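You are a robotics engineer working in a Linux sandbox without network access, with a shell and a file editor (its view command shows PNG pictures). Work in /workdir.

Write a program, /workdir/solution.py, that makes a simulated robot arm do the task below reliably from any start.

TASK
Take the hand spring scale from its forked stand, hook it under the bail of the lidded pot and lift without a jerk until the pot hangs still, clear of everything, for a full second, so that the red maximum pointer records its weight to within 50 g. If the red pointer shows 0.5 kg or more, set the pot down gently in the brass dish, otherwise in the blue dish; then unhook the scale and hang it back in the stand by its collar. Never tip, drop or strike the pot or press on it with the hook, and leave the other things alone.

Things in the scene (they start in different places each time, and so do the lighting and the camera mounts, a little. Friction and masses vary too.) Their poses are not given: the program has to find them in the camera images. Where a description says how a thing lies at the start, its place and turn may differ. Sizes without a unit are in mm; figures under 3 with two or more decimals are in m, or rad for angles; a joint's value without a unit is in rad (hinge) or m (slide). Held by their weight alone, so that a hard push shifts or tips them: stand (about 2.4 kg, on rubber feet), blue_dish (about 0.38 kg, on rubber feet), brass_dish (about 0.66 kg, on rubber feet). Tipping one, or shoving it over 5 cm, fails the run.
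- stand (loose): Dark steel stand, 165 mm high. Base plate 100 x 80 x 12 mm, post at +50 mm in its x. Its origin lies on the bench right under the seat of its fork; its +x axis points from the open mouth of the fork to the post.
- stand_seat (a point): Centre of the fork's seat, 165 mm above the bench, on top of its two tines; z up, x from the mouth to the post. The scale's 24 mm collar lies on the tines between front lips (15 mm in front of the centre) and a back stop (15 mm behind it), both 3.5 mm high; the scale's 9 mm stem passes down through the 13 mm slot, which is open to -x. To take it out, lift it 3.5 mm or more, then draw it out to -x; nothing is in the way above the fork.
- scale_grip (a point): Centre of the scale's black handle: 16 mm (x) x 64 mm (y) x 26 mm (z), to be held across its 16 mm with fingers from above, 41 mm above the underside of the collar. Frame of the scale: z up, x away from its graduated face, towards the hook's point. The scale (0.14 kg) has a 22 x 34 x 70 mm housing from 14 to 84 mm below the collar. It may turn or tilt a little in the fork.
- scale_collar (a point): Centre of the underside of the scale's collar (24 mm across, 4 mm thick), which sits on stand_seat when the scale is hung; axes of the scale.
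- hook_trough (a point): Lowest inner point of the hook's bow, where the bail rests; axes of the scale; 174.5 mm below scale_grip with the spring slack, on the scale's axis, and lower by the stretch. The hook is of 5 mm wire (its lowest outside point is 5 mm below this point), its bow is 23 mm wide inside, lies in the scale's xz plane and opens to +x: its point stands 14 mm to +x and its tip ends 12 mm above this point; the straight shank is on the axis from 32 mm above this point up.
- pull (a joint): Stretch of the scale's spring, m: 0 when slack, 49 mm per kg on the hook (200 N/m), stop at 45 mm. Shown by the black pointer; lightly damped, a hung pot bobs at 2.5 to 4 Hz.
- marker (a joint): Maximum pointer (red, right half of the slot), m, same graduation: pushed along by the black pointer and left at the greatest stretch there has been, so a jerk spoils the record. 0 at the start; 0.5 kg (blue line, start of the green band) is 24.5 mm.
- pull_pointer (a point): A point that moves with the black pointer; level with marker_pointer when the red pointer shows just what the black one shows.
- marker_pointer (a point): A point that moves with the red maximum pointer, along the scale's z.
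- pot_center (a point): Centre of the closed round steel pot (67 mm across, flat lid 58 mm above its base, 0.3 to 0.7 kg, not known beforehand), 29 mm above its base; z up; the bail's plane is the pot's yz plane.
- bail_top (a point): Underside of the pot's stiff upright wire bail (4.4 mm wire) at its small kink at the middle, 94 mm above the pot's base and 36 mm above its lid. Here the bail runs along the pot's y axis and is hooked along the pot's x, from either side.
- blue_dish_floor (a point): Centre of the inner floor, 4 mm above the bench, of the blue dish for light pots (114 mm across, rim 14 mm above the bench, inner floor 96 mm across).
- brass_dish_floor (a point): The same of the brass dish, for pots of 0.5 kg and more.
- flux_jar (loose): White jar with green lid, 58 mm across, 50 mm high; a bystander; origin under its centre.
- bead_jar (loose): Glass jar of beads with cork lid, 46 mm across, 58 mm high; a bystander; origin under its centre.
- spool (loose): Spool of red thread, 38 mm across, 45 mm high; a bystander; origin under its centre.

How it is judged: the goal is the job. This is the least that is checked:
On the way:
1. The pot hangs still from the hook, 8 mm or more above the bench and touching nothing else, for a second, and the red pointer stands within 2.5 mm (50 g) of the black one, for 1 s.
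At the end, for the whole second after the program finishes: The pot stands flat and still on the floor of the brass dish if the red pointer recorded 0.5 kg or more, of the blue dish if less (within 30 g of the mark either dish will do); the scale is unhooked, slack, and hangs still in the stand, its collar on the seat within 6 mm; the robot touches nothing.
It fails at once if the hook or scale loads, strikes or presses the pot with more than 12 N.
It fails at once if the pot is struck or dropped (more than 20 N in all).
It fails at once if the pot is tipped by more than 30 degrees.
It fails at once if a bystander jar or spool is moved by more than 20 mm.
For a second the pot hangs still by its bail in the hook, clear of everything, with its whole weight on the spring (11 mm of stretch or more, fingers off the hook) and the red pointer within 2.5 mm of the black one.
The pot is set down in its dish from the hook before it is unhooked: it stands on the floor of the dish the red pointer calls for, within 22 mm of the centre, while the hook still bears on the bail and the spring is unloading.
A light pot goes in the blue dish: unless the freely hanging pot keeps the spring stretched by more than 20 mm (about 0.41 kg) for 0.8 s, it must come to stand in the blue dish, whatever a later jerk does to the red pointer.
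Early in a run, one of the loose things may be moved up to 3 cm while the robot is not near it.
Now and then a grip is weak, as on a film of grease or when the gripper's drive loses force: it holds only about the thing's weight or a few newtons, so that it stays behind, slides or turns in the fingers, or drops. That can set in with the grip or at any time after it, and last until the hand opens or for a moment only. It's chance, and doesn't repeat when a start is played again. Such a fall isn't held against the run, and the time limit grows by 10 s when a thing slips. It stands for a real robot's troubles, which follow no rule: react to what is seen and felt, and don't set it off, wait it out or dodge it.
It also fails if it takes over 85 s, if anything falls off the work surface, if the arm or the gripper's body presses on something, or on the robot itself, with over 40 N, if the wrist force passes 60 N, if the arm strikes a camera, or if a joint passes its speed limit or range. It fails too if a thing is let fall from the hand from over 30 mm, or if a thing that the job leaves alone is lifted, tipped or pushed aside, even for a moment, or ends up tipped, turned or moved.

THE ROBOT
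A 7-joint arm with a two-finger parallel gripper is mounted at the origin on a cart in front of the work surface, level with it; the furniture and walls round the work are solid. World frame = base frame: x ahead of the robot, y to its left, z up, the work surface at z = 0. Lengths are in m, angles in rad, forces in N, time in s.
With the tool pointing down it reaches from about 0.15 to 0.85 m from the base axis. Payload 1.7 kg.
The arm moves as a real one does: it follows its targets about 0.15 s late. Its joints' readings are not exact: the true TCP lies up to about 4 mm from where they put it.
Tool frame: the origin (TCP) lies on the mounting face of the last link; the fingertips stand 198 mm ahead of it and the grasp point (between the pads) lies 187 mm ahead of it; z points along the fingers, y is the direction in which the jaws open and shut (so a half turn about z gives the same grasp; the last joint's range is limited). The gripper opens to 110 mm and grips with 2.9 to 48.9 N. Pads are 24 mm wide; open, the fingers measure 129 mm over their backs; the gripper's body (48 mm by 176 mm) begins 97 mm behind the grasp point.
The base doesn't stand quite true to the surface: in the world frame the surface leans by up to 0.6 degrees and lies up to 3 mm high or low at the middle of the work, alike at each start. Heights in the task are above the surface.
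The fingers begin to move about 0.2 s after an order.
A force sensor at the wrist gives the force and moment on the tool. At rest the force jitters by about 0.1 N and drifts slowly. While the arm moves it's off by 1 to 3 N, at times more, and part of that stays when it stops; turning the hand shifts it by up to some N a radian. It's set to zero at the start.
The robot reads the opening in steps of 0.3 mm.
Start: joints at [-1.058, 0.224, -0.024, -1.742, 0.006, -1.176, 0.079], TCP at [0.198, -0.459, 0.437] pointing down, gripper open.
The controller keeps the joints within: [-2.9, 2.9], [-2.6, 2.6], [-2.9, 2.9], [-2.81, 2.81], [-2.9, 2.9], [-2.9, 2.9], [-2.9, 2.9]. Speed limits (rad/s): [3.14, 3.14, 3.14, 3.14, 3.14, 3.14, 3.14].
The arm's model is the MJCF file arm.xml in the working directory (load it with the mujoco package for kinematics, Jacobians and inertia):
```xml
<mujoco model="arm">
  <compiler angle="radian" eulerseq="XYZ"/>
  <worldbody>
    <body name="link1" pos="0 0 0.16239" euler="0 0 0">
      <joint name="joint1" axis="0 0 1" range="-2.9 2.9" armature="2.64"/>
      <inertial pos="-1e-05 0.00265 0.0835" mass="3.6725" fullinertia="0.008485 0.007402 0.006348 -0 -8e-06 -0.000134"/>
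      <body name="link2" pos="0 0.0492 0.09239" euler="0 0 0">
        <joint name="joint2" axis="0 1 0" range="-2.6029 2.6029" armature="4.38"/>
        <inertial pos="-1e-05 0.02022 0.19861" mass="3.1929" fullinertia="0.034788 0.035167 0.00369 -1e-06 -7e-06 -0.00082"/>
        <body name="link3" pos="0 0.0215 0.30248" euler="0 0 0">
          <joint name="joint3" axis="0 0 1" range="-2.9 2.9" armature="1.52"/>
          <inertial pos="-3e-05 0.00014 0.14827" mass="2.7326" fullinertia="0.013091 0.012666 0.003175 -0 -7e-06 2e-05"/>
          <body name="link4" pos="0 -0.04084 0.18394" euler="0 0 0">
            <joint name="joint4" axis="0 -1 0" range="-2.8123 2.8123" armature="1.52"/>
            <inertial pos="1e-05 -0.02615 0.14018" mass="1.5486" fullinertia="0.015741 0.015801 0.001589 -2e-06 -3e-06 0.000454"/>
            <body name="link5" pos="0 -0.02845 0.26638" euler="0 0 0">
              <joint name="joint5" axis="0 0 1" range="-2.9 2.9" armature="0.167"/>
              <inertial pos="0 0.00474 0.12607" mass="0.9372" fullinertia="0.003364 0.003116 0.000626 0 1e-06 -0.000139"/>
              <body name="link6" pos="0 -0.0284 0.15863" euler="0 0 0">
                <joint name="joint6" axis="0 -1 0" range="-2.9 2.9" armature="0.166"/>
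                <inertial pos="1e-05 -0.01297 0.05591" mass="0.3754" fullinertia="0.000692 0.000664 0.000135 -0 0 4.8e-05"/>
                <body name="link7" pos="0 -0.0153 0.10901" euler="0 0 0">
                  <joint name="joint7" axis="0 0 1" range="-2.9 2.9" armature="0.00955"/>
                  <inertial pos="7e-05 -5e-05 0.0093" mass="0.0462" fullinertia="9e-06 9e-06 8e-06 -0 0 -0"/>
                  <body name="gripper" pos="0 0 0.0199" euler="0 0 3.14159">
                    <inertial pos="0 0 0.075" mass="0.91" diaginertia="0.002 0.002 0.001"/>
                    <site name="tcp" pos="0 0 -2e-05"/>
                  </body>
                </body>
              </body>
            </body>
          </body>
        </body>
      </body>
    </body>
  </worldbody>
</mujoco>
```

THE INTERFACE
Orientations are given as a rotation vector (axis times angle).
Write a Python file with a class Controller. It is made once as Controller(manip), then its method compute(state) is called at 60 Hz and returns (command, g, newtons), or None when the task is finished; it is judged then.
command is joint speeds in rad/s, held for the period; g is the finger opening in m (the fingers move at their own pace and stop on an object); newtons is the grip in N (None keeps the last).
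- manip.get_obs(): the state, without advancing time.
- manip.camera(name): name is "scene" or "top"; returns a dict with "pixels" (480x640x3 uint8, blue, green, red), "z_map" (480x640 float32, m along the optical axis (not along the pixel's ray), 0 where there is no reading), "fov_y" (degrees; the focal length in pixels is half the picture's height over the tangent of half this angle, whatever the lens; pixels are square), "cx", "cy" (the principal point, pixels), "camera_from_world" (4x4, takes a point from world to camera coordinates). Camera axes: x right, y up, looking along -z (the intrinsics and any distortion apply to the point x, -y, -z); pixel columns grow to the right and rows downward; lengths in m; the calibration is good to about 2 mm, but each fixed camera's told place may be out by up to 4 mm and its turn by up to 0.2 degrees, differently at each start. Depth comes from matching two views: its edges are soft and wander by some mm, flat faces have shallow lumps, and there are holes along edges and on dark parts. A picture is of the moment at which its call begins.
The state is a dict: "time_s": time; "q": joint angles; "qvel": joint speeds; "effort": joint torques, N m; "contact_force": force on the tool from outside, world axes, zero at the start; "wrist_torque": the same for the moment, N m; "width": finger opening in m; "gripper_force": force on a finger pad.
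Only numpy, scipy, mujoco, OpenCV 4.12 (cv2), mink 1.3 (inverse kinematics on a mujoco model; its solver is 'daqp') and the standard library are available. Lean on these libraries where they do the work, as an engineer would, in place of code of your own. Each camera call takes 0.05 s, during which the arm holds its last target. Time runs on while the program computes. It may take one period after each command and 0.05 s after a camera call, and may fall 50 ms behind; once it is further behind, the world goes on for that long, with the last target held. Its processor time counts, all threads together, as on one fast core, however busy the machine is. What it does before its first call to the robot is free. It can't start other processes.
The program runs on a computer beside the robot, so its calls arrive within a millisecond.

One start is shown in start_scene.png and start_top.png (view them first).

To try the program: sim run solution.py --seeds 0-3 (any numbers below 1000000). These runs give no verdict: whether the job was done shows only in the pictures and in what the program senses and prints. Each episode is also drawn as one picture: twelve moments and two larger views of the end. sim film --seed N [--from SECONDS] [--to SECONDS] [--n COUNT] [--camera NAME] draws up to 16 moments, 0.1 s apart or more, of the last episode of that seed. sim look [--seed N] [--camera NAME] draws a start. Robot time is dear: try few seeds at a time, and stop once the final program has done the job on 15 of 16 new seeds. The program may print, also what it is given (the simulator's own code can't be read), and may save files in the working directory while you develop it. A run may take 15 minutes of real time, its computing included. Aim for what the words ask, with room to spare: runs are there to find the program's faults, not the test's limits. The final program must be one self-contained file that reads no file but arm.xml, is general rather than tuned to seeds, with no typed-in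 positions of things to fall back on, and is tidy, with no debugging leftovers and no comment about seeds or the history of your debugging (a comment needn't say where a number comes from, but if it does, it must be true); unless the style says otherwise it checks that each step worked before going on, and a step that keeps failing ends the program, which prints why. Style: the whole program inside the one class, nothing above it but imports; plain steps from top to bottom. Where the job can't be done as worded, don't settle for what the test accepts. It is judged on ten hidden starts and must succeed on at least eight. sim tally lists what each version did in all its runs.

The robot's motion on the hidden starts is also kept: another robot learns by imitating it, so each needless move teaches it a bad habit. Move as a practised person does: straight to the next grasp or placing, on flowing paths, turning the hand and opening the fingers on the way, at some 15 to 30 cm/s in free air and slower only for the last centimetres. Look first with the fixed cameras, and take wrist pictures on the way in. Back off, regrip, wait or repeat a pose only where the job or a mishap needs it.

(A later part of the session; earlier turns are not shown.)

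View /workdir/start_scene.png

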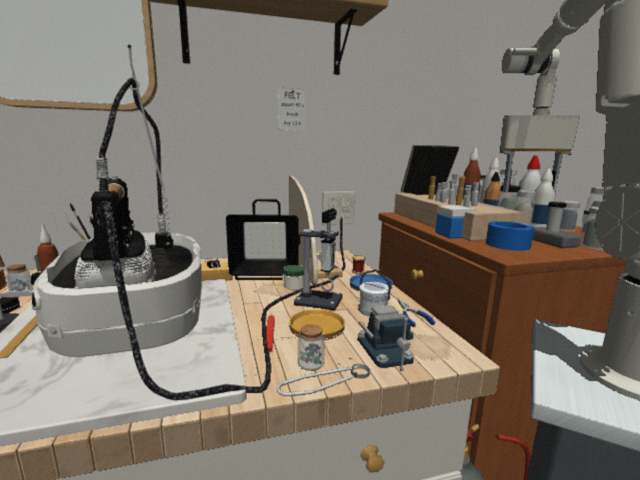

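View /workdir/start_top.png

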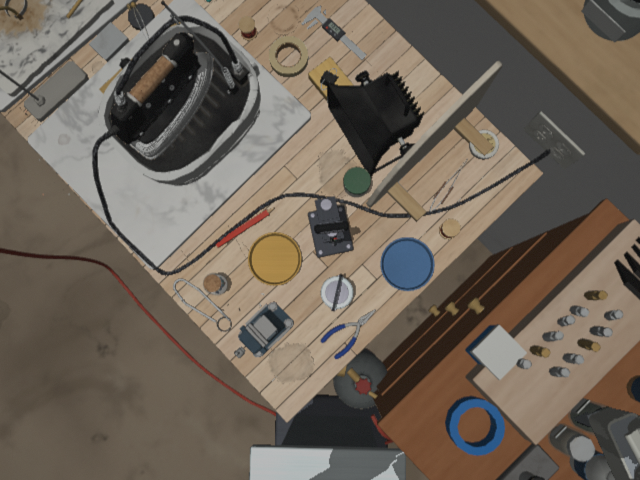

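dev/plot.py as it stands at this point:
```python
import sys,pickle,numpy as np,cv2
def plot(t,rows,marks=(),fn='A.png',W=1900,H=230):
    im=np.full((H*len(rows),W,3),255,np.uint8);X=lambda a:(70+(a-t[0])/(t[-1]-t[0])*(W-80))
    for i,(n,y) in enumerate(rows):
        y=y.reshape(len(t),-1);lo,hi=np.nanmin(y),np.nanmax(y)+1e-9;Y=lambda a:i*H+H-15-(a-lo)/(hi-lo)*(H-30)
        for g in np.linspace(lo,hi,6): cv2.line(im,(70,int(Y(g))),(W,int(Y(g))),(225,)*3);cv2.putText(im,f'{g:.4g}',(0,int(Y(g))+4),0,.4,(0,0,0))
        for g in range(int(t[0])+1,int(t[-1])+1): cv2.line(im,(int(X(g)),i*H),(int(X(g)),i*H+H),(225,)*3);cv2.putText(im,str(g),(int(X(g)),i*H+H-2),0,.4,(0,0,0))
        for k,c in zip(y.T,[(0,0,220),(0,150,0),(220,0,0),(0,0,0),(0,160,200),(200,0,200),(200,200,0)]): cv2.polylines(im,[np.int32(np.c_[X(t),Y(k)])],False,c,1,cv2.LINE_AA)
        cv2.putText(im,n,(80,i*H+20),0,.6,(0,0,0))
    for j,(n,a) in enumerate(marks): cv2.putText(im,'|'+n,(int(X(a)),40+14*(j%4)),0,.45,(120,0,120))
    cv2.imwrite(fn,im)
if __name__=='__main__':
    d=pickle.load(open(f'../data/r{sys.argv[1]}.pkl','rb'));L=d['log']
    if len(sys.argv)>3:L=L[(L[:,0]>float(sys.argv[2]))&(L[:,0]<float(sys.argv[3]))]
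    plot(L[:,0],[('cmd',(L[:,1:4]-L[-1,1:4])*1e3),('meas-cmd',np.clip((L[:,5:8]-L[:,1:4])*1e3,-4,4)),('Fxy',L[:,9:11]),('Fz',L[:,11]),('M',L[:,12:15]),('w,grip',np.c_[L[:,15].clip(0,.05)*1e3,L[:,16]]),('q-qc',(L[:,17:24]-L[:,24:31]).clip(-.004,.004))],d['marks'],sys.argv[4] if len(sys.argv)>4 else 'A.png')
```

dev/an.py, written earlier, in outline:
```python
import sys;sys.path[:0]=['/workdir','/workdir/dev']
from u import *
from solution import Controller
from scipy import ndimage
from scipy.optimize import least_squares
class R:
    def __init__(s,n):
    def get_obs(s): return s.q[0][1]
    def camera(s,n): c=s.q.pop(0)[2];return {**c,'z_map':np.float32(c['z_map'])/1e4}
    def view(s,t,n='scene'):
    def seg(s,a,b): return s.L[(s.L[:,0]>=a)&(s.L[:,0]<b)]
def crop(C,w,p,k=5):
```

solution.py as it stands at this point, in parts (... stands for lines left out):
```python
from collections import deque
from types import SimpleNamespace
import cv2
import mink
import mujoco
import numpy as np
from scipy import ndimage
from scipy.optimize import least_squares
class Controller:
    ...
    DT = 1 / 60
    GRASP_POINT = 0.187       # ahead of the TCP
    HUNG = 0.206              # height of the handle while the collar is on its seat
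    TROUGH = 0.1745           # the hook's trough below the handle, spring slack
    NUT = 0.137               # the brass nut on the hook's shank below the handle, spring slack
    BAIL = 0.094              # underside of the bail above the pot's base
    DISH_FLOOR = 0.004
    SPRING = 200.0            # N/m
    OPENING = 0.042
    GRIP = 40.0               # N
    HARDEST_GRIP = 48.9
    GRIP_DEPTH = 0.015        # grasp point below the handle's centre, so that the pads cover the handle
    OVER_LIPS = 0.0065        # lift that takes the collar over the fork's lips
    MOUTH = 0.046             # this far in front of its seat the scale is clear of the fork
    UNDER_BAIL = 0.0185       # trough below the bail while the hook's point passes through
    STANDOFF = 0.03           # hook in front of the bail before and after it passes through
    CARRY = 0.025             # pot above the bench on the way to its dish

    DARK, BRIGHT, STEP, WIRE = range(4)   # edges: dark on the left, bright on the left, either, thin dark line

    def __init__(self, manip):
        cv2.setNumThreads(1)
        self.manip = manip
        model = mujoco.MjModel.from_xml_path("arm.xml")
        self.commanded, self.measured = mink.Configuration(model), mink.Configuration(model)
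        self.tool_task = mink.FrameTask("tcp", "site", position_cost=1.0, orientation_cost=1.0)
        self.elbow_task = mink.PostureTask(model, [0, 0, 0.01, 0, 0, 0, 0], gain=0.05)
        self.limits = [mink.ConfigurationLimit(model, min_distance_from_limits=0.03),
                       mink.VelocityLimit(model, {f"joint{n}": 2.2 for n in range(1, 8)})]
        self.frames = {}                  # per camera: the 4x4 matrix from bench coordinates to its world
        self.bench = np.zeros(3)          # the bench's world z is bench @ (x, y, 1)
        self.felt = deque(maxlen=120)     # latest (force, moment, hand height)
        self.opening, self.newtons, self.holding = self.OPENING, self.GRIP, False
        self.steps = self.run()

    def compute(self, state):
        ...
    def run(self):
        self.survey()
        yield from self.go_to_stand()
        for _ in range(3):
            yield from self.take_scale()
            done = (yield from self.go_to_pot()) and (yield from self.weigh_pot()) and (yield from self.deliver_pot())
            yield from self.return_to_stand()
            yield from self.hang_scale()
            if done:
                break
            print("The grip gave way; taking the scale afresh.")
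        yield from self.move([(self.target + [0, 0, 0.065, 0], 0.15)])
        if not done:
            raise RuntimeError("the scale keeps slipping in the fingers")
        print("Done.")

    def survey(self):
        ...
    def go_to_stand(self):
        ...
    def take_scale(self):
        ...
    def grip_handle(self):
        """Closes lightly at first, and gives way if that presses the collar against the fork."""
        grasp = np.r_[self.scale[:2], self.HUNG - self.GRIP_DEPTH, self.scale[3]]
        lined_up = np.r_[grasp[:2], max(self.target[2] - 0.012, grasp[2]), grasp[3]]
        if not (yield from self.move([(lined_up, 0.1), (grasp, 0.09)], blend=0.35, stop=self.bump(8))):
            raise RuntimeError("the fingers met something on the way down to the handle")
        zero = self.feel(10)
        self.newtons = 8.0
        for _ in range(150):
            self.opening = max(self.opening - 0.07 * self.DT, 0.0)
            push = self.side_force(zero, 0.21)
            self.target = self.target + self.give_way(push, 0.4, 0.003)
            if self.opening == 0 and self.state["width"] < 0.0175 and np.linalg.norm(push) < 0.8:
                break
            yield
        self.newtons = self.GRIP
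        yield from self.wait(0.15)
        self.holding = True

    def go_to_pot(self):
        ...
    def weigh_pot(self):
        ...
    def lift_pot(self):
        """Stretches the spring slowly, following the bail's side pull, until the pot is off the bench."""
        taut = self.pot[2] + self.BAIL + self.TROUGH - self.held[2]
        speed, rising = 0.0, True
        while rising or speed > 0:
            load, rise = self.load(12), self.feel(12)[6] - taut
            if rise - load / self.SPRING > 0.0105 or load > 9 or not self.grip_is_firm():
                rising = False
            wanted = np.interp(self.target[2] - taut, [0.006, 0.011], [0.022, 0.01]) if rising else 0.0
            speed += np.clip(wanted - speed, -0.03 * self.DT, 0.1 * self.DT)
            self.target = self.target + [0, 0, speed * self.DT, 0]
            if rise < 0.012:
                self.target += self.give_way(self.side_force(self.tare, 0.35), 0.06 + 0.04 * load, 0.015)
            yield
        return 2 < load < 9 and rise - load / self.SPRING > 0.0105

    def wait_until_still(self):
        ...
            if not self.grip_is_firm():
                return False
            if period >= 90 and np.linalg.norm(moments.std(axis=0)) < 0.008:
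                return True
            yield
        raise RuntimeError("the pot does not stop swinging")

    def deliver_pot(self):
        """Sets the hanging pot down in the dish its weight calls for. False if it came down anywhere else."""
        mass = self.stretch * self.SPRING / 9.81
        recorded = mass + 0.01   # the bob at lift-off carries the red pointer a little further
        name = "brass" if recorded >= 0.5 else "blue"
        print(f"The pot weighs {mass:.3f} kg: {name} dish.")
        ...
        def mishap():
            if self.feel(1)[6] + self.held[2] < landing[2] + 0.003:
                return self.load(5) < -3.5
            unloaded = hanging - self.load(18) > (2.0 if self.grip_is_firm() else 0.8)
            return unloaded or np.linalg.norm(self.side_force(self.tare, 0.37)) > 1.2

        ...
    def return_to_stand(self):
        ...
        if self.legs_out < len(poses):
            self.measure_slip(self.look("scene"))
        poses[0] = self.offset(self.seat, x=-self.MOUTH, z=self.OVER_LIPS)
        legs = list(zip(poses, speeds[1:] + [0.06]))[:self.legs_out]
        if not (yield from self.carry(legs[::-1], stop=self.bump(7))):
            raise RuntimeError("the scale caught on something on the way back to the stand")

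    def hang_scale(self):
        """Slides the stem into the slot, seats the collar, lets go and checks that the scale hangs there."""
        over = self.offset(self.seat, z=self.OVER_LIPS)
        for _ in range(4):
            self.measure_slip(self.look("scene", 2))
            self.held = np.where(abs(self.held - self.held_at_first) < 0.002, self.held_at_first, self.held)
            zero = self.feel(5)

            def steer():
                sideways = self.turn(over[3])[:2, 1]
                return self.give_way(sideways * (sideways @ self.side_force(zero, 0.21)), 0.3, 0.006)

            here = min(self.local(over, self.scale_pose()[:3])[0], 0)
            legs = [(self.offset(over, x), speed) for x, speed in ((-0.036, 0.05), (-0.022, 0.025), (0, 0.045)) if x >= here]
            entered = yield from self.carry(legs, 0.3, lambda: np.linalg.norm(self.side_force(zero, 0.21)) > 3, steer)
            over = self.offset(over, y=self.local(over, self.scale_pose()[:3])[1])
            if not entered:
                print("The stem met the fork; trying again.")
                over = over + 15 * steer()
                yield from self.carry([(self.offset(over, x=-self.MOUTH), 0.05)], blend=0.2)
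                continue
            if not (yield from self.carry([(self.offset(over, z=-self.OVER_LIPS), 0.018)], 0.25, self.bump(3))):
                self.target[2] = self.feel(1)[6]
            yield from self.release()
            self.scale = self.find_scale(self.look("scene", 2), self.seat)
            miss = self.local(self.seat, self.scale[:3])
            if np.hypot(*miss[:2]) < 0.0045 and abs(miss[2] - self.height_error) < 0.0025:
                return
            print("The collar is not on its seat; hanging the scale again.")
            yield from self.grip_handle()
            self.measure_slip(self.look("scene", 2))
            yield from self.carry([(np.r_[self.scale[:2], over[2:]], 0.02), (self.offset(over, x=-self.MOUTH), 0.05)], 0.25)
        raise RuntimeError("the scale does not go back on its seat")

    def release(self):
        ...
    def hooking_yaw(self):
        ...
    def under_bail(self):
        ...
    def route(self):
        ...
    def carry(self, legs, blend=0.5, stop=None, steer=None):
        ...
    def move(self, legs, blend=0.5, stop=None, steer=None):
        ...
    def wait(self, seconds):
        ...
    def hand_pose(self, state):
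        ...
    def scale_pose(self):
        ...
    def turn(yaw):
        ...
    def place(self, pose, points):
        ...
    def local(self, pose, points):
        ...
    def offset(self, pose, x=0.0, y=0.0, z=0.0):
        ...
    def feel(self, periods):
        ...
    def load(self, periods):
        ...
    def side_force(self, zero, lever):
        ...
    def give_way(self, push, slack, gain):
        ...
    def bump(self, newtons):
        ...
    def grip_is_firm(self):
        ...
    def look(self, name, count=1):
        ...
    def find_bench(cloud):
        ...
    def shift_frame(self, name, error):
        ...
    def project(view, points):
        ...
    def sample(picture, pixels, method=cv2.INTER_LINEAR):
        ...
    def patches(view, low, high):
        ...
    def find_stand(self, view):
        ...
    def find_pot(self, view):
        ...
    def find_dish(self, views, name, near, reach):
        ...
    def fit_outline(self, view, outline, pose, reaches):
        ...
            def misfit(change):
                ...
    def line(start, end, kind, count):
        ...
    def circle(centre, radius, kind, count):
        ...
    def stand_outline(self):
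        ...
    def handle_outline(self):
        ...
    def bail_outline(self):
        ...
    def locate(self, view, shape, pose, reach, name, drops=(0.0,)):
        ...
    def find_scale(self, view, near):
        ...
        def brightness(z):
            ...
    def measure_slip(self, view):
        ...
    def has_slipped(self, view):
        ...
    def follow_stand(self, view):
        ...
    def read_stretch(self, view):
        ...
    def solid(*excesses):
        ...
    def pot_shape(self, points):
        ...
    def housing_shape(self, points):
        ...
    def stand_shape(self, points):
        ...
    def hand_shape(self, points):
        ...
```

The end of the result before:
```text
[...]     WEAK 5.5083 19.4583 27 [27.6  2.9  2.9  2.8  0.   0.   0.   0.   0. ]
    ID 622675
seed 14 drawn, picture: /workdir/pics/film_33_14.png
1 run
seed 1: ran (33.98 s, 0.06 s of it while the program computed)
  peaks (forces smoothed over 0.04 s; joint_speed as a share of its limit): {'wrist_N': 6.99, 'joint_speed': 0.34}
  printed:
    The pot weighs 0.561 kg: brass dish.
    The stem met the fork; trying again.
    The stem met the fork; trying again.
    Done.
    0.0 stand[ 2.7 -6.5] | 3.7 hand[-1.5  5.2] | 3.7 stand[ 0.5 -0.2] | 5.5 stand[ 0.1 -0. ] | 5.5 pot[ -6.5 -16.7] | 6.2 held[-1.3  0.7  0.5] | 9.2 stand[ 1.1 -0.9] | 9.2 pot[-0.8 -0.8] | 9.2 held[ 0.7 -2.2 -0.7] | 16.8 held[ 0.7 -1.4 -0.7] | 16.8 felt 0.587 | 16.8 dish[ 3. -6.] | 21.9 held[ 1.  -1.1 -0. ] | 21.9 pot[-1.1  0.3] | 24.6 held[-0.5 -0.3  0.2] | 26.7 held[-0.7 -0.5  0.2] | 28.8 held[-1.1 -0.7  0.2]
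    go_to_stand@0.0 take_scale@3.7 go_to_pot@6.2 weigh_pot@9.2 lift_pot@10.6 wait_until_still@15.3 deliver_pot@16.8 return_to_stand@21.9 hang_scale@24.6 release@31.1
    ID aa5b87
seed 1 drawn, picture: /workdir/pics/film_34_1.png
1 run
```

```bash
cd /workdir/dev; python3 plot.py 0 7 18 B.png; python3 plot.py 1 24 33 C.png; python3 - <<'E'
import cv2,numpy as np,pickle
a=cv2.imread('B.png');b=cv2.imread('C.png');cv2.imwrite('B.png',np.vstack([a[:230],a[690:1380],b[:230],b[460:1150]]))
P=pickle.load(open('../data/r14.pkl','rb'))['pics']
cv2.imwrite('A.png',np.hstack([cv2.resize(P[-2][2]['pixels'][170:370,250:450],None,fx=4,fy=4,interpolation=2),cv2.resize(P[-1][2]['pixels'][170:370,220:420],None,fx=4,fy=4,interpolation=2)]))
E
```

View /workdir/dev/A.png

View /workdir/dev/B.png

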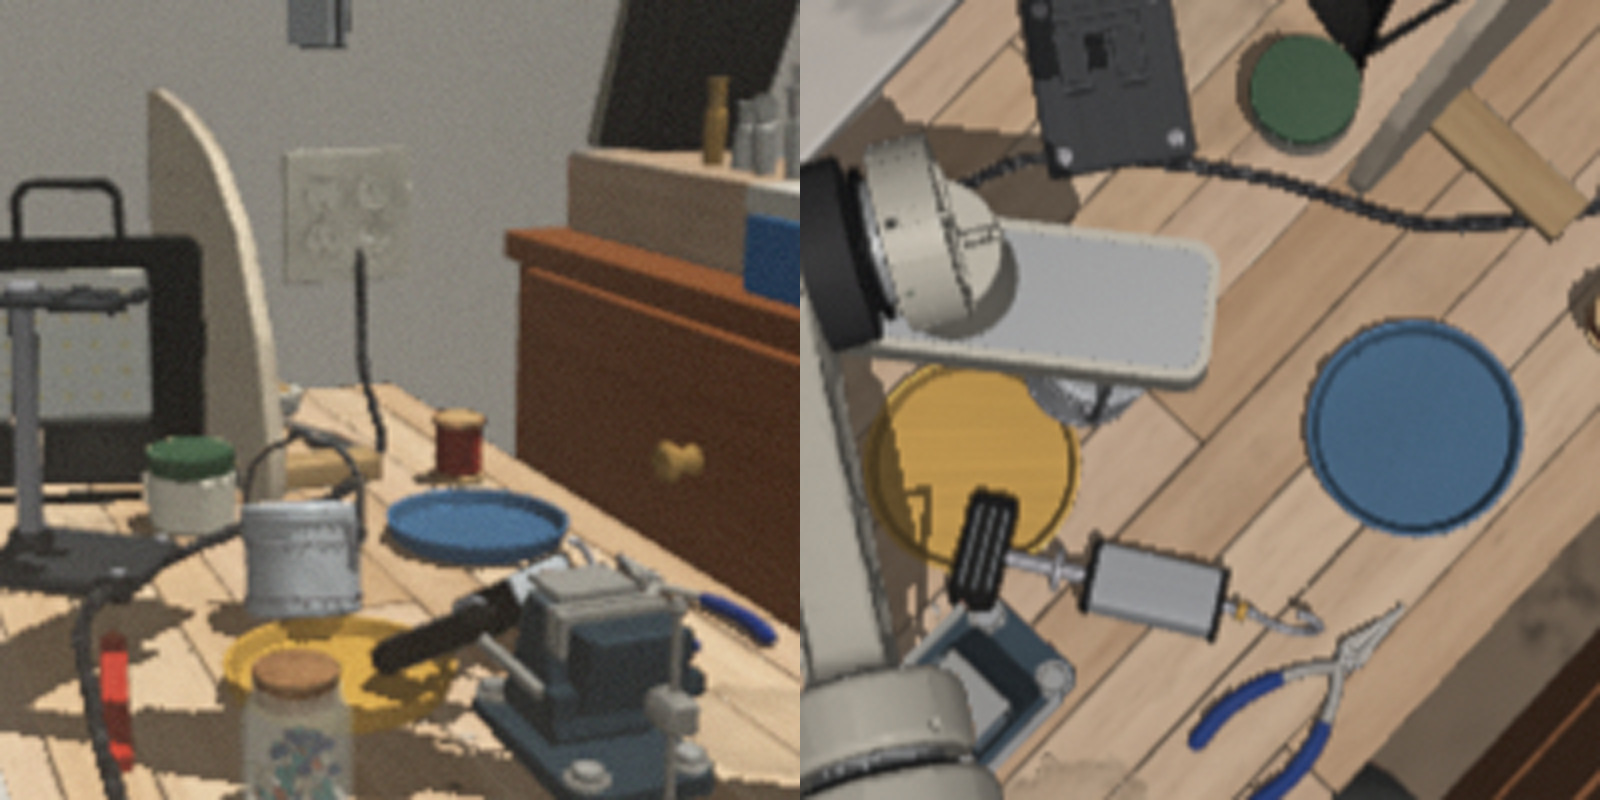

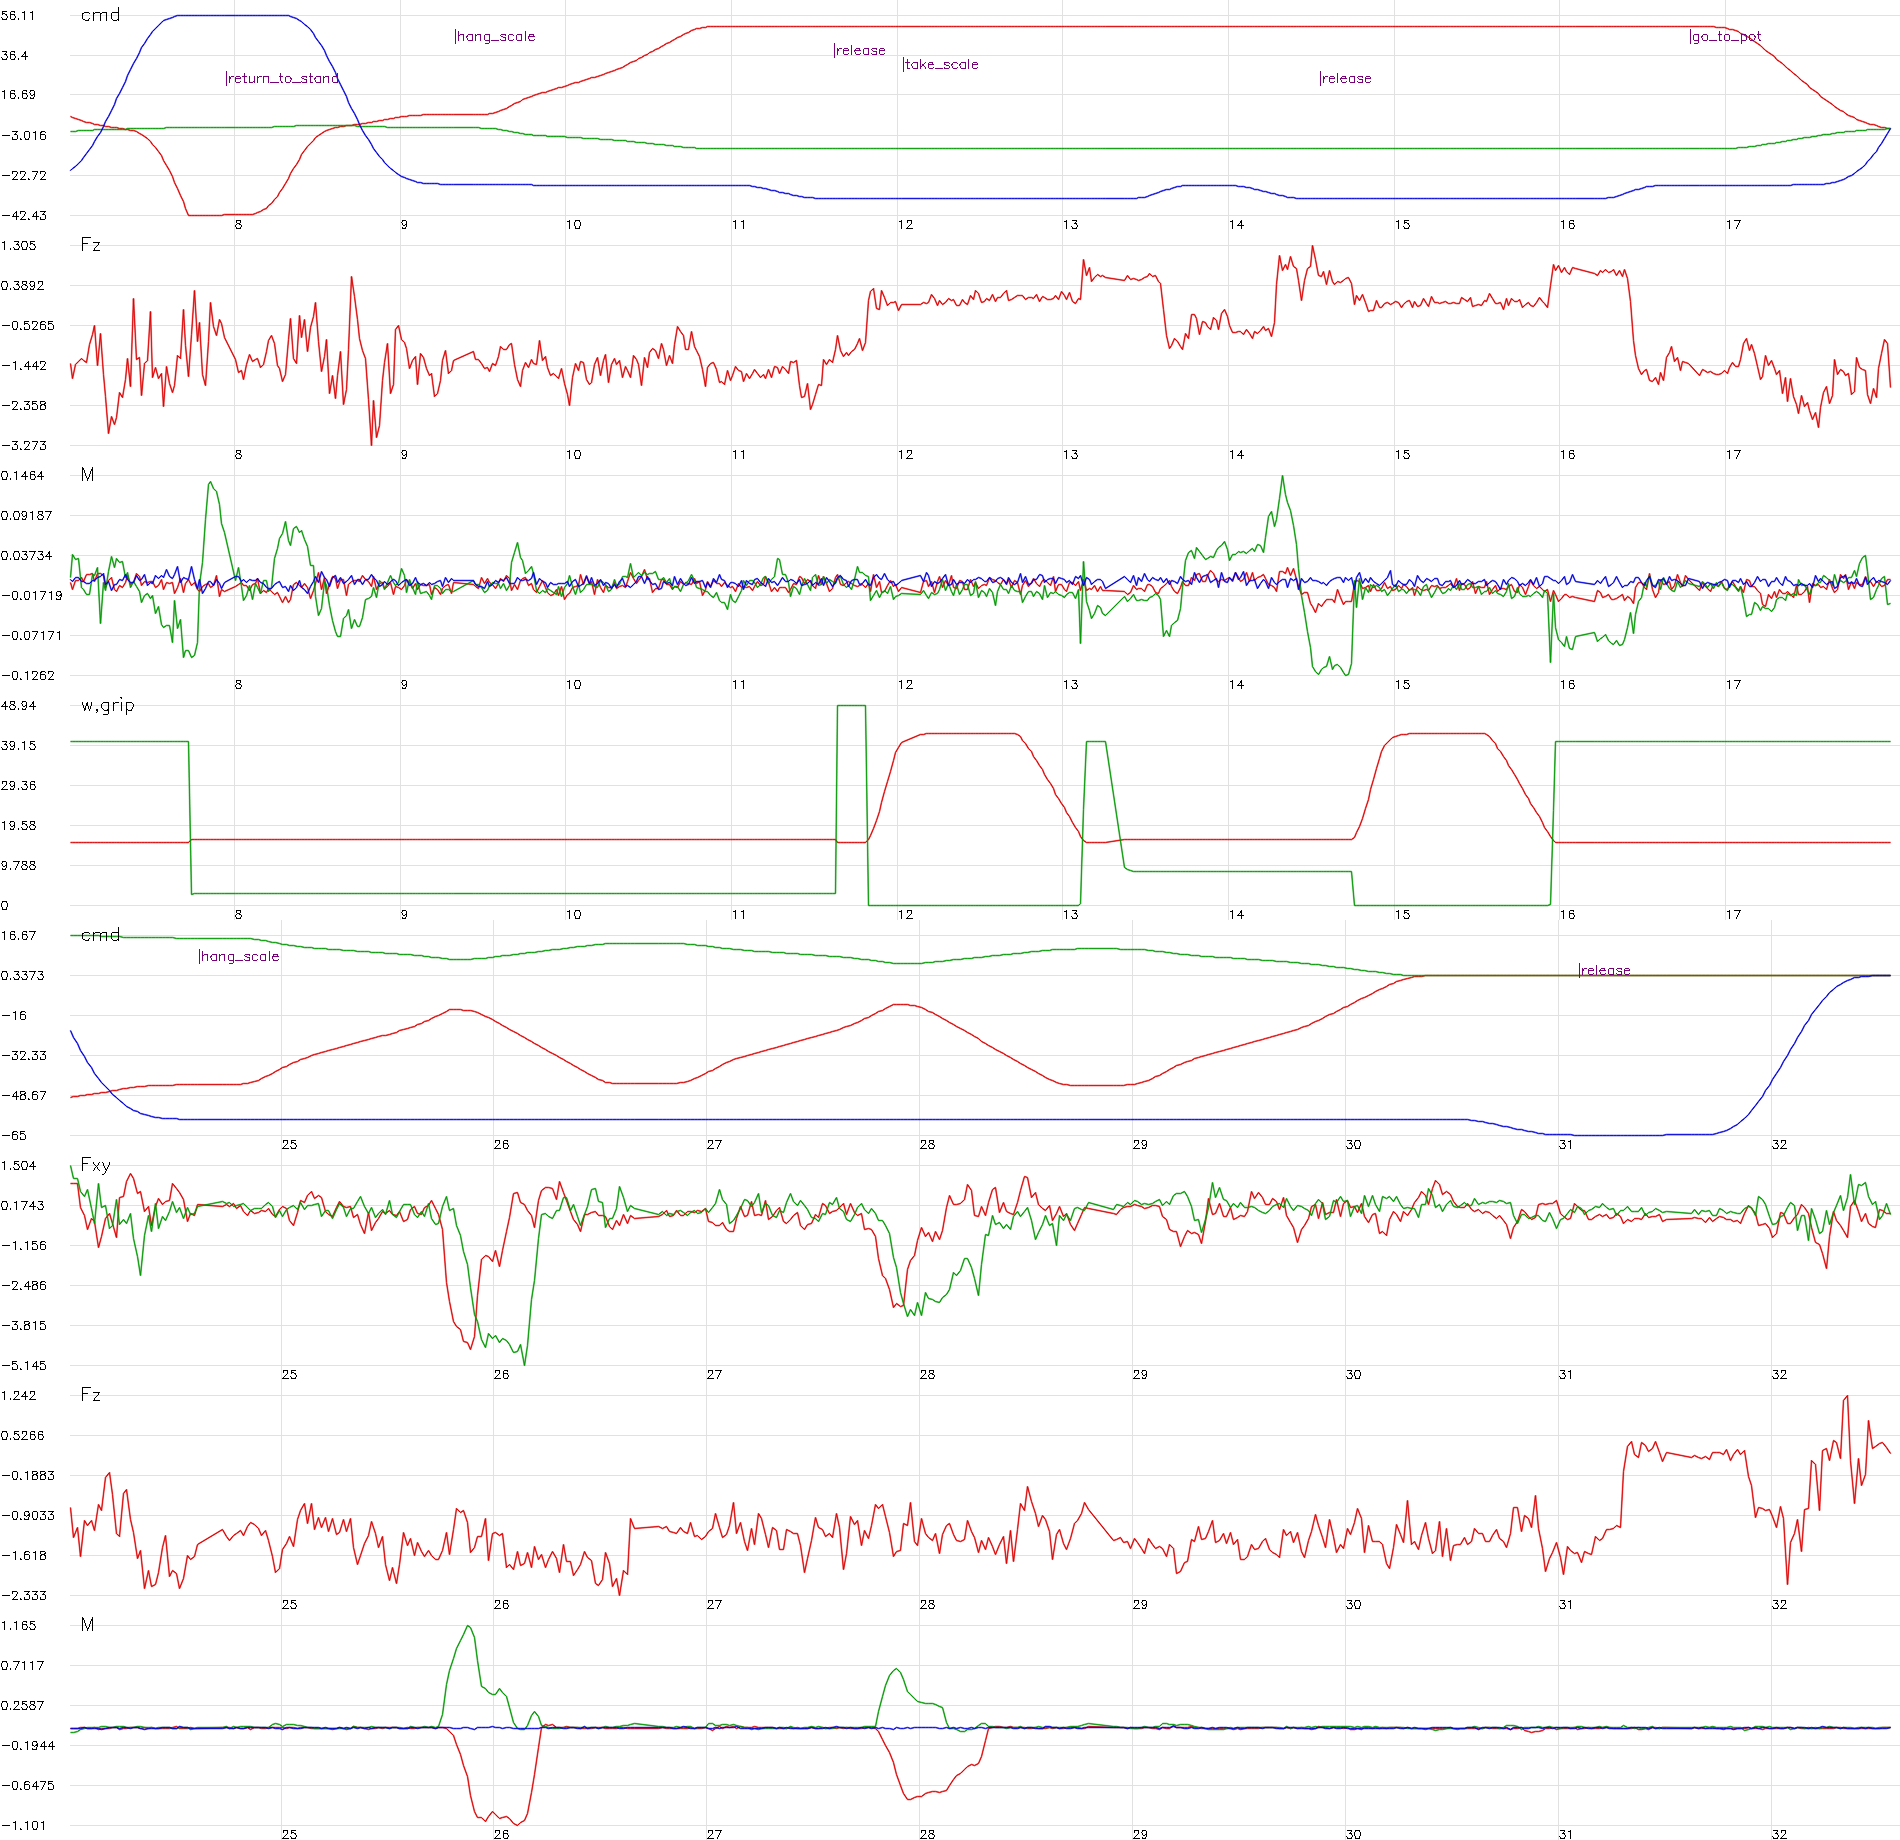

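```bash
cd /workdir; python3 - <<'E'
s=open('solution.py').read()
def rep(a,b):
    global s
    assert s.count(a)==1,(s.count(a),a); s=s.replace(a,b)
rep("((-0.036, 0.05), (-0.022, 0.025), (0, 0.045))","((-0.029, 0.06), (-0.015, 0.025), (0, 0.04))")
rep("""                over = over + 15 * steer()
""","""                yield from self.wait(0.15)
                over = self.offset(over, y=0.002 * np.sign(sideways @ self.side_force(zero, self.COLLAR_LEVER)))
""")
rep("""                sideways = self.turn(over[3])[:2, 1]
""","")
rep("""        over = self.offset(self.seat, z=self.OVER_LIPS)
        for _""","""        over = self.offset(self.seat, z=self.OVER_LIPS)
        sideways = self.turn(over[3])[:2, 1]
        for _""")
rep("""            here = min(""","""            def blocked():
                return np.linalg.norm(self.side_force(zero, self.COLLAR_LEVER)) > 3

            here = min(""")
rep("lambda: np.linalg.norm(self.side_force(zero, 0.21)) > 3, steer","blocked, steer")
s=s.replace("zero, 0.21)","zero, self.COLLAR_LEVER)").replace("tare, 0.35)","tare, self.HOOK_LEVER)").replace("tare, 0.37)","tare, self.HOOK_LEVER)")
rep("\n    DARK, BRIGHT","    COLLAR_LEVER = 0.21       # the held scale's collar below the wrist sensor\n    HOOK_LEVER = 0.36         # and its hook\n\n    DARK, BRIGHT")
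rep("        self.steps = self.run()\n","""        self.state = self.target = None   # the latest readings, and the pose asked of the hand
        self.stand = self.scale = self.pot = self.dishes = None
        self.seat = None                  # the scale's pose when it hangs in the middle of the slot
        self.off_slot = 0.0               # how far to one side of that it hangs
        self.held = self.held_at_first = None   # the scale's place in the hand, now and when gripped
        self.height_error = 0.0           # by which the scene camera sees the scale too high
        self.tare = self.stretch = self.views = None   # from the weighing
        self.legs_done = self.legs_out = 0      # legs completed of the latest move, and of the route to the pot
        self.steps = self.run()
""")
rep('''            print("The grip gave way; taking the scale afresh.")''','''            print("The grip gave way or the pot missed its dish; the scale is back in the stand.")''')
rep("the scale keeps slipping in the fingers","three tries did not get the pot weighed and into its dish")
open('solution.py','w').write(s)
E
cat > dev/an3.py <<'E'
from an import *
for n in [0,1,4,6,8,10,12,13,15,16,17,18]:
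    r=R(n);C=r.C;o=[]
    for t in (r.m['weigh_pot'],r.m['deliver_pot'],r.m['hang_scale'],r.m['go_to_pot']):
        w=r.view(t);p=C.find_scale(w,w.hand+[0,0,.015,0])
        z,y=np.mgrid[-.115:-.06:.0005,-.02:.0001:.0005]
        b,g,rr=cv2.split(C.sample(w.image,C.project(w,C.place(p,np.dstack([0*z-.012,y,z])))[0]))
        f=cv2.GaussianBlur((rr-g-1.5*abs(g-b))/(rr+g+b),None,2);e=C.local(p,w.eye)
        o.append(np.average(z,weights=(f-.6*f.max()).clip(0))*1e3 if f.max()>.03 and -e[0]/np.hypot(*e[:2])>.15 else np.nan)
    U=r.seg(r.m['lift_pot'],r.m['deliver_pot'])
    print(n,'mass',round(C.weight*1e3) if 'stretch' in r.d['vars'] else {4:681,6:333,8:358,10:633}[n],'red z',np.array(o),'red g at hang/end',(np.nanmean([o[0],o[3]])-np.array(o[1:3]))/.04905)
E
python3 -W ignore dev/an3.py; sed -n 80,300p solution.py
```

```text
0 mass 350 red z [-66.22 -83.1  -83.51 -66.54] red g at hang/end [340.91 349.31]
1 mass 561 red z [   nan    nan -93.37 -66.59] red g at hang/end [   nan 545.78]
4 mass 681 red z [   nan    nan -99.56 -67.77] red g at hang/end [   nan 647.95]
6 mass 333 red z [-66.96 -82.65    nan    nan] red g at hang/end [320.08    nan]
8 mass 358 red z [-66.13 -83.89 -83.86 -66.27] red g at hang/end [360.66 360.03]
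10 mass 633 red z [   nan    nan -98.02 -66.21] red g at hang/end [   nan 648.53]
12 mass 673 red z [   nan    nan -99.94 -93.72] red g at hang/end [   nan 126.75]
        speeds = mink.solve_ik(self.commanded, [self.tool_task, self.elbow_task], self.DT, "daqp",
                               damping=1e-8, limits=self.limits)
        self.commanded.integrate_inplace(speeds, self.DT)
        if self.holding and not self.grip_is_firm():
            self.newtons = self.HARDEST_GRIP
        return speeds, self.opening, self.newtons

    # ---------------------------------------------------------------- the job

    def run(self):
        self.survey()
        yield from self.go_to_stand()
        for _ in range(3):
            yield from self.take_scale()
            done = (yield from self.go_to_pot()) and (yield from self.weigh_pot()) and (yield from self.deliver_pot())
            yield from self.return_to_stand()
            yield from self.hang_scale()
            if done:
                break
            print("The grip gave way or the pot missed its dish; the scale is back in the stand.")
        yield from self.move([(self.target + [0, 0, 0.065, 0], 0.15)])
        if not done:
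            raise RuntimeError("three tries did not get the pot weighed and into its dish")
        print("Done.")

    def survey(self):
        """Finds the stand, the scale, the pot and the dishes before the arm moves."""
        for _ in range(3):
            top = self.look("top", 3)
            self.stand, self.pot = self.find_stand(top), self.find_pot(top)
            self.dishes = {name: self.find_dish([top], name, top.eye, 0.45) for name in ("blue", "brass")}
            things = {"stand": self.stand, "pot": self.pot, **self.dishes}
            missing = [name for name, pose in things.items() if pose is None]
            if not missing:
                break
        else:
            raise RuntimeError(f"not found in the top picture: {', '.join(missing)}")
        self.scale, _ = self.fit_outline(top, self.handle_outline(), self.stand + [0, 0, self.HUNG, 0], (3, 2, 1.5))
        self.off_slot = np.clip(self.local(self.stand, self.scale[:3])[1], -0.002, 0.002)

        seen = self.locate(self.look("scene", 2), self.stand_shape, self.stand, 0.016, "stand")
        self.shift_frame("scene", seen - self.stand)
        self.bench = np.mean([frame[2, [0, 1, 3]] for frame in self.frames.values()], axis=0)
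        self.commanded.update(self.state["q"])
        self.elbow_task.set_target(self.state["q"])
        self.target = self.hand_pose(self.state)

    def go_to_stand(self):
        """Swings over to just above the handle, and there lines the cameras up with the hand."""
        start, above = self.target, self.scale + [0, 0, 0.04, 0]
        rise = np.array([0, 0, 0.07, 0])
        yield from self.move([(start + 0.04 * (above - start) + rise, 0.25),
                              (start + 0.9 * (above - start) + 0.6 * rise, 0.3), (above, 0.2)], blend=0.7)
        view = self.look("scene", 2)
        offset = self.locate(view, self.hand_shape, view.hand, 0.016, "hand") - view.hand
        for name in self.frames:
            self.shift_frame(name, offset)
        stand = self.locate(view, self.stand_shape, self.stand, 0.04, "stand")
        self.scale = self.find_scale(view, self.scale + stand - self.stand) - offset
        self.stand, self.pot = stand - offset, self.pot - offset

    def take_scale(self):
        """Grips the handle and lifts the collar over the lips; grips again if the scale stays behind."""
        for _ in range(4):
            yield from self.grip_handle()
            view = self.look("scene", 2)
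            self.stand = self.locate(view, self.stand_shape, self.stand, 0.008, "stand")
            self.pot = self.locate(view, self.pot_shape, self.pot, 0.04, "pot")
            seated = self.find_scale(view, self.scale)
            self.height_error = seated[2] - self.HUNG
            self.scale = np.r_[seated[:2], self.HUNG, view.hand[3]]
            self.held = self.held_at_first = self.local(view.hand, self.scale[:3])
            self.seat = self.offset(np.r_[self.scale[:3], self.stand[3]], y=-self.off_slot)
            if self.grip_is_firm():
                yield from self.carry([(self.offset(self.seat, z=self.OVER_LIPS), 0.03)], blend=0.25)
                yield from self.wait(0.1)
                self.off_slot = 0.0
                if self.grip_is_firm() and self.measure_slip(self.look("scene")) < 0.0015:
                    return
            print("The grip is weak; gripping again.")
            yield from self.move([(np.r_[self.target[:2], view.hand[2], self.target[3]], 0.02)], blend=0.25)
            yield from self.release()
            self.scale = np.r_[self.target[:2], self.HUNG, self.target[3]]
        raise RuntimeError("the fingers do not hold the scale")

    def grip_handle(self):
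        """Closes lightly at first, and gives way if that presses the collar against the fork."""
        grasp = np.r_[self.scale[:2], self.HUNG - self.GRIP_DEPTH, self.scale[3]]
        lined_up = np.r_[grasp[:2], max(self.target[2] - 0.012, grasp[2]), grasp[3]]
        if not (yield from self.move([(lined_up, 0.1), (grasp, 0.09)], blend=0.35, stop=self.bump(8))):
            raise RuntimeError("the fingers met something on the way down to the handle")
        zero = self.feel(10)
        self.newtons = 8.0
        for _ in range(150):
            self.opening = max(self.opening - 0.07 * self.DT, 0.0)
            push = self.side_force(zero, self.COLLAR_LEVER)
            self.target = self.target + self.give_way(push, 0.4, 0.003)
            if self.opening == 0 and self.state["width"] < 0.0175 and np.linalg.norm(push) < 0.8:
                break
            yield
        self.newtons = self.GRIP
        yield from self.wait(0.15)
        self.holding = True

    def go_to_pot(self):
        """Draws the scale out of the fork and brings the hook in front of the bail. False if the grip gave way."""
        self.pot[3] = self.hooking_yaw()
        bumped = self.bump(8)
        arrived = yield from self.carry(self.route(), stop=lambda: bumped() or not self.grip_is_firm())
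        self.legs_out = self.legs_done
        if not arrived and self.grip_is_firm():
            raise RuntimeError("the scale met something on the way to the pot")
        if not arrived:
            yield from self.wait(0.2)
        return arrived

    def weigh_pot(self):
        """Hooks the bail, lifts the pot and lets it hang still. False if the grip gave way."""
        for _ in range(3):
            view = self.look("scene", 2)
            self.follow_stand(view)
            self.pot = self.locate(view, self.pot_shape, self.pot, 0.036, "pot")
            if self.has_slipped(view):
                return False
            under = self.under_bail()
            if (yield from self.carry([(self.offset(under, x=-0.022), 0.05), (under, 0.045)], 0.3, self.bump(4))):
                yield from self.wait(0.35)
                self.tare = self.feel(12)
                hanging = (yield from self.lift_pot()) and (yield from self.wait_until_still())
                view = self.look("scene", 2)
                slipped = self.has_slipped(view)
                if hanging and not slipped:
                    self.stretch = self.read_stretch(view)
                    self.views = [self.look("top"), view]
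                    return True
                self.pot[:2] = self.scale_pose()[:2]
                yield from self.carry([(self.under_bail(), 0.035)])
                if slipped:
                    return False
            print("The pot did not come up on the hook; trying again.")
            yield from self.carry([(self.offset(under, x=-self.STANDOFF), 0.05)], blend=0.3)
        raise RuntimeError("the hook does not take the bail")

    def lift_pot(self):
        """Stretches the spring slowly, following the bail's side pull, until the pot is off the bench."""
        taut = self.pot[2] + self.BAIL + self.TROUGH - self.held[2]
        speed, rising = 0.0, True
        while rising or speed > 0:
            load, rise = self.load(12), self.feel(12)[6] - taut
            if rise - load / self.SPRING > 0.0105 or load > 9 or not self.grip_is_firm():
                rising = False
            wanted = np.interp(self.target[2] - taut, [0.006, 0.011], [0.022, 0.01]) if rising else 0.0
            speed += np.clip(wanted - speed, -0.03 * self.DT, 0.1 * self.DT)
            self.target = self.target + [0, 0, speed * self.DT, 0]
            if rise < 0.012:
                self.target += self.give_way(self.side_force(self.tare, self.HOOK_LEVER), 0.06 + 0.04 * load, 0.015)
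            yield
        return 2 < load < 9 and rise - load / self.SPRING > 0.0105

    def wait_until_still(self):
        """Holds until the wrist has felt no swing for well over a second. False if the grip gave way."""
        for period in range(720):
            moments = ndimage.uniform_filter1d(np.array(self.felt)[-78:, 3:5], 6, axis=0)
            if not self.grip_is_firm():
                return False
            if period >= 90 and np.linalg.norm(moments.std(axis=0)) < 0.008:
                return True
            yield
        raise RuntimeError("the pot does not stop swinging")

    def deliver_pot(self):
        """Sets the hanging pot down in the dish its weight calls for. False if it came down anywhere else."""
        mass = self.stretch * self.SPRING / 9.81
        recorded = mass + 0.01   # the bob at lift-off carries the red pointer a little further
        name = "brass" if recorded >= 0.5 else "blue"
        print(f"The pot weighs {mass:.3f} kg: {name} dish.")
        dish = self.find_dish(self.views, name, self.dishes[name], 0.05)
        if dish is None:
            raise RuntimeError(f"the {name} dish is no longer to be seen")
        start = self.scale_pose()
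        slack = np.r_[dish[:2], self.DISH_FLOOR + self.BAIL + self.TROUGH, start[3]]
        landing = self.offset(slack, z=self.stretch)
        over = self.offset(landing, z=self.CARRY - self.DISH_FLOOR)
        hanging = self.load(60)

        def mishap():
            if self.feel(1)[6] + self.held[2] < landing[2] + 0.003:
                return self.load(5) < -3.5
            unloaded = hanging - self.load(18) > (2.0 if self.grip_is_firm() else 0.8)
            return unloaded or np.linalg.norm(self.side_force(self.tare, self.HOOK_LEVER)) > 1.2

        # The long blend spans about two swings of the pot on the hook, which keeps its swing small.
        legs = [(np.r_[start[:2], over[2:]], 0.025), (over, 0.15), (self.offset(landing, z=0.012), 0.022),
                (self.offset(landing, z=-0.004), 0.018), (slack, 0.035), (self.offset(slack, z=-self.UNDER_BAIL), 0.05)]
        arrived = yield from self.carry(legs, 1.15, mishap)
        if not arrived:
            yield from self.wait(0.3)
        view = self.look("scene", 2)
        self.measure_slip(view)
        below = np.r_[self.scale_pose()[:2], 0, start[3]]
        self.pot = self.locate(view, self.pot_shape, below, 0.024, "pot")
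        in_dish = np.linalg.norm(self.pot[:2] - dish[:2]) < 0.018
        self.pot[2] = self.DISH_FLOOR if in_dish else 0
        if abs(self.scale_pose()[2] - self.under_bail()[2]) > 0.003:
            yield from self.carry([(self.under_bail(), 0.035)])
        return arrived and in_dish

    def return_to_stand(self):
        """Retraces as much of the route as was covered: out of the bail and to the front of the fork."""
        if self.legs_out == 0:
            return
        poses, speeds = map(list, zip(*self.route()))
        if self.legs_out < len(poses):
            self.measure_slip(self.look("scene"))
        poses[0] = self.offset(self.seat, x=-self.MOUTH, z=self.OVER_LIPS)
        legs = list(zip(poses, speeds[1:] + [0.06]))[:self.legs_out]
        if not (yield from self.carry(legs[::-1], stop=self.bump(7))):
            raise RuntimeError("the scale caught on something on the way back to the stand")

    def hang_scale(self):
        """Slides the stem into the slot, seats the collar, lets go and checks that the scale hangs there."""
Traceback (most recent call last):
  File "/workdir/dev/an3.py", line 11, in <module>
    print(n,'mass',round(C.weight*1e3) if 'stretch' in r.d['vars'] else {4:681,6:333,8:358,10:633}[n],'red z',np.array(o),'red g at hang/end',(np.nanmean([o[0],o[3]])-np.array(o[1:3]))/.04905)
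                                                                        ~~~~~~~~~~~~~~~~~~~~~~~~~~^^^
KeyError: 13
```

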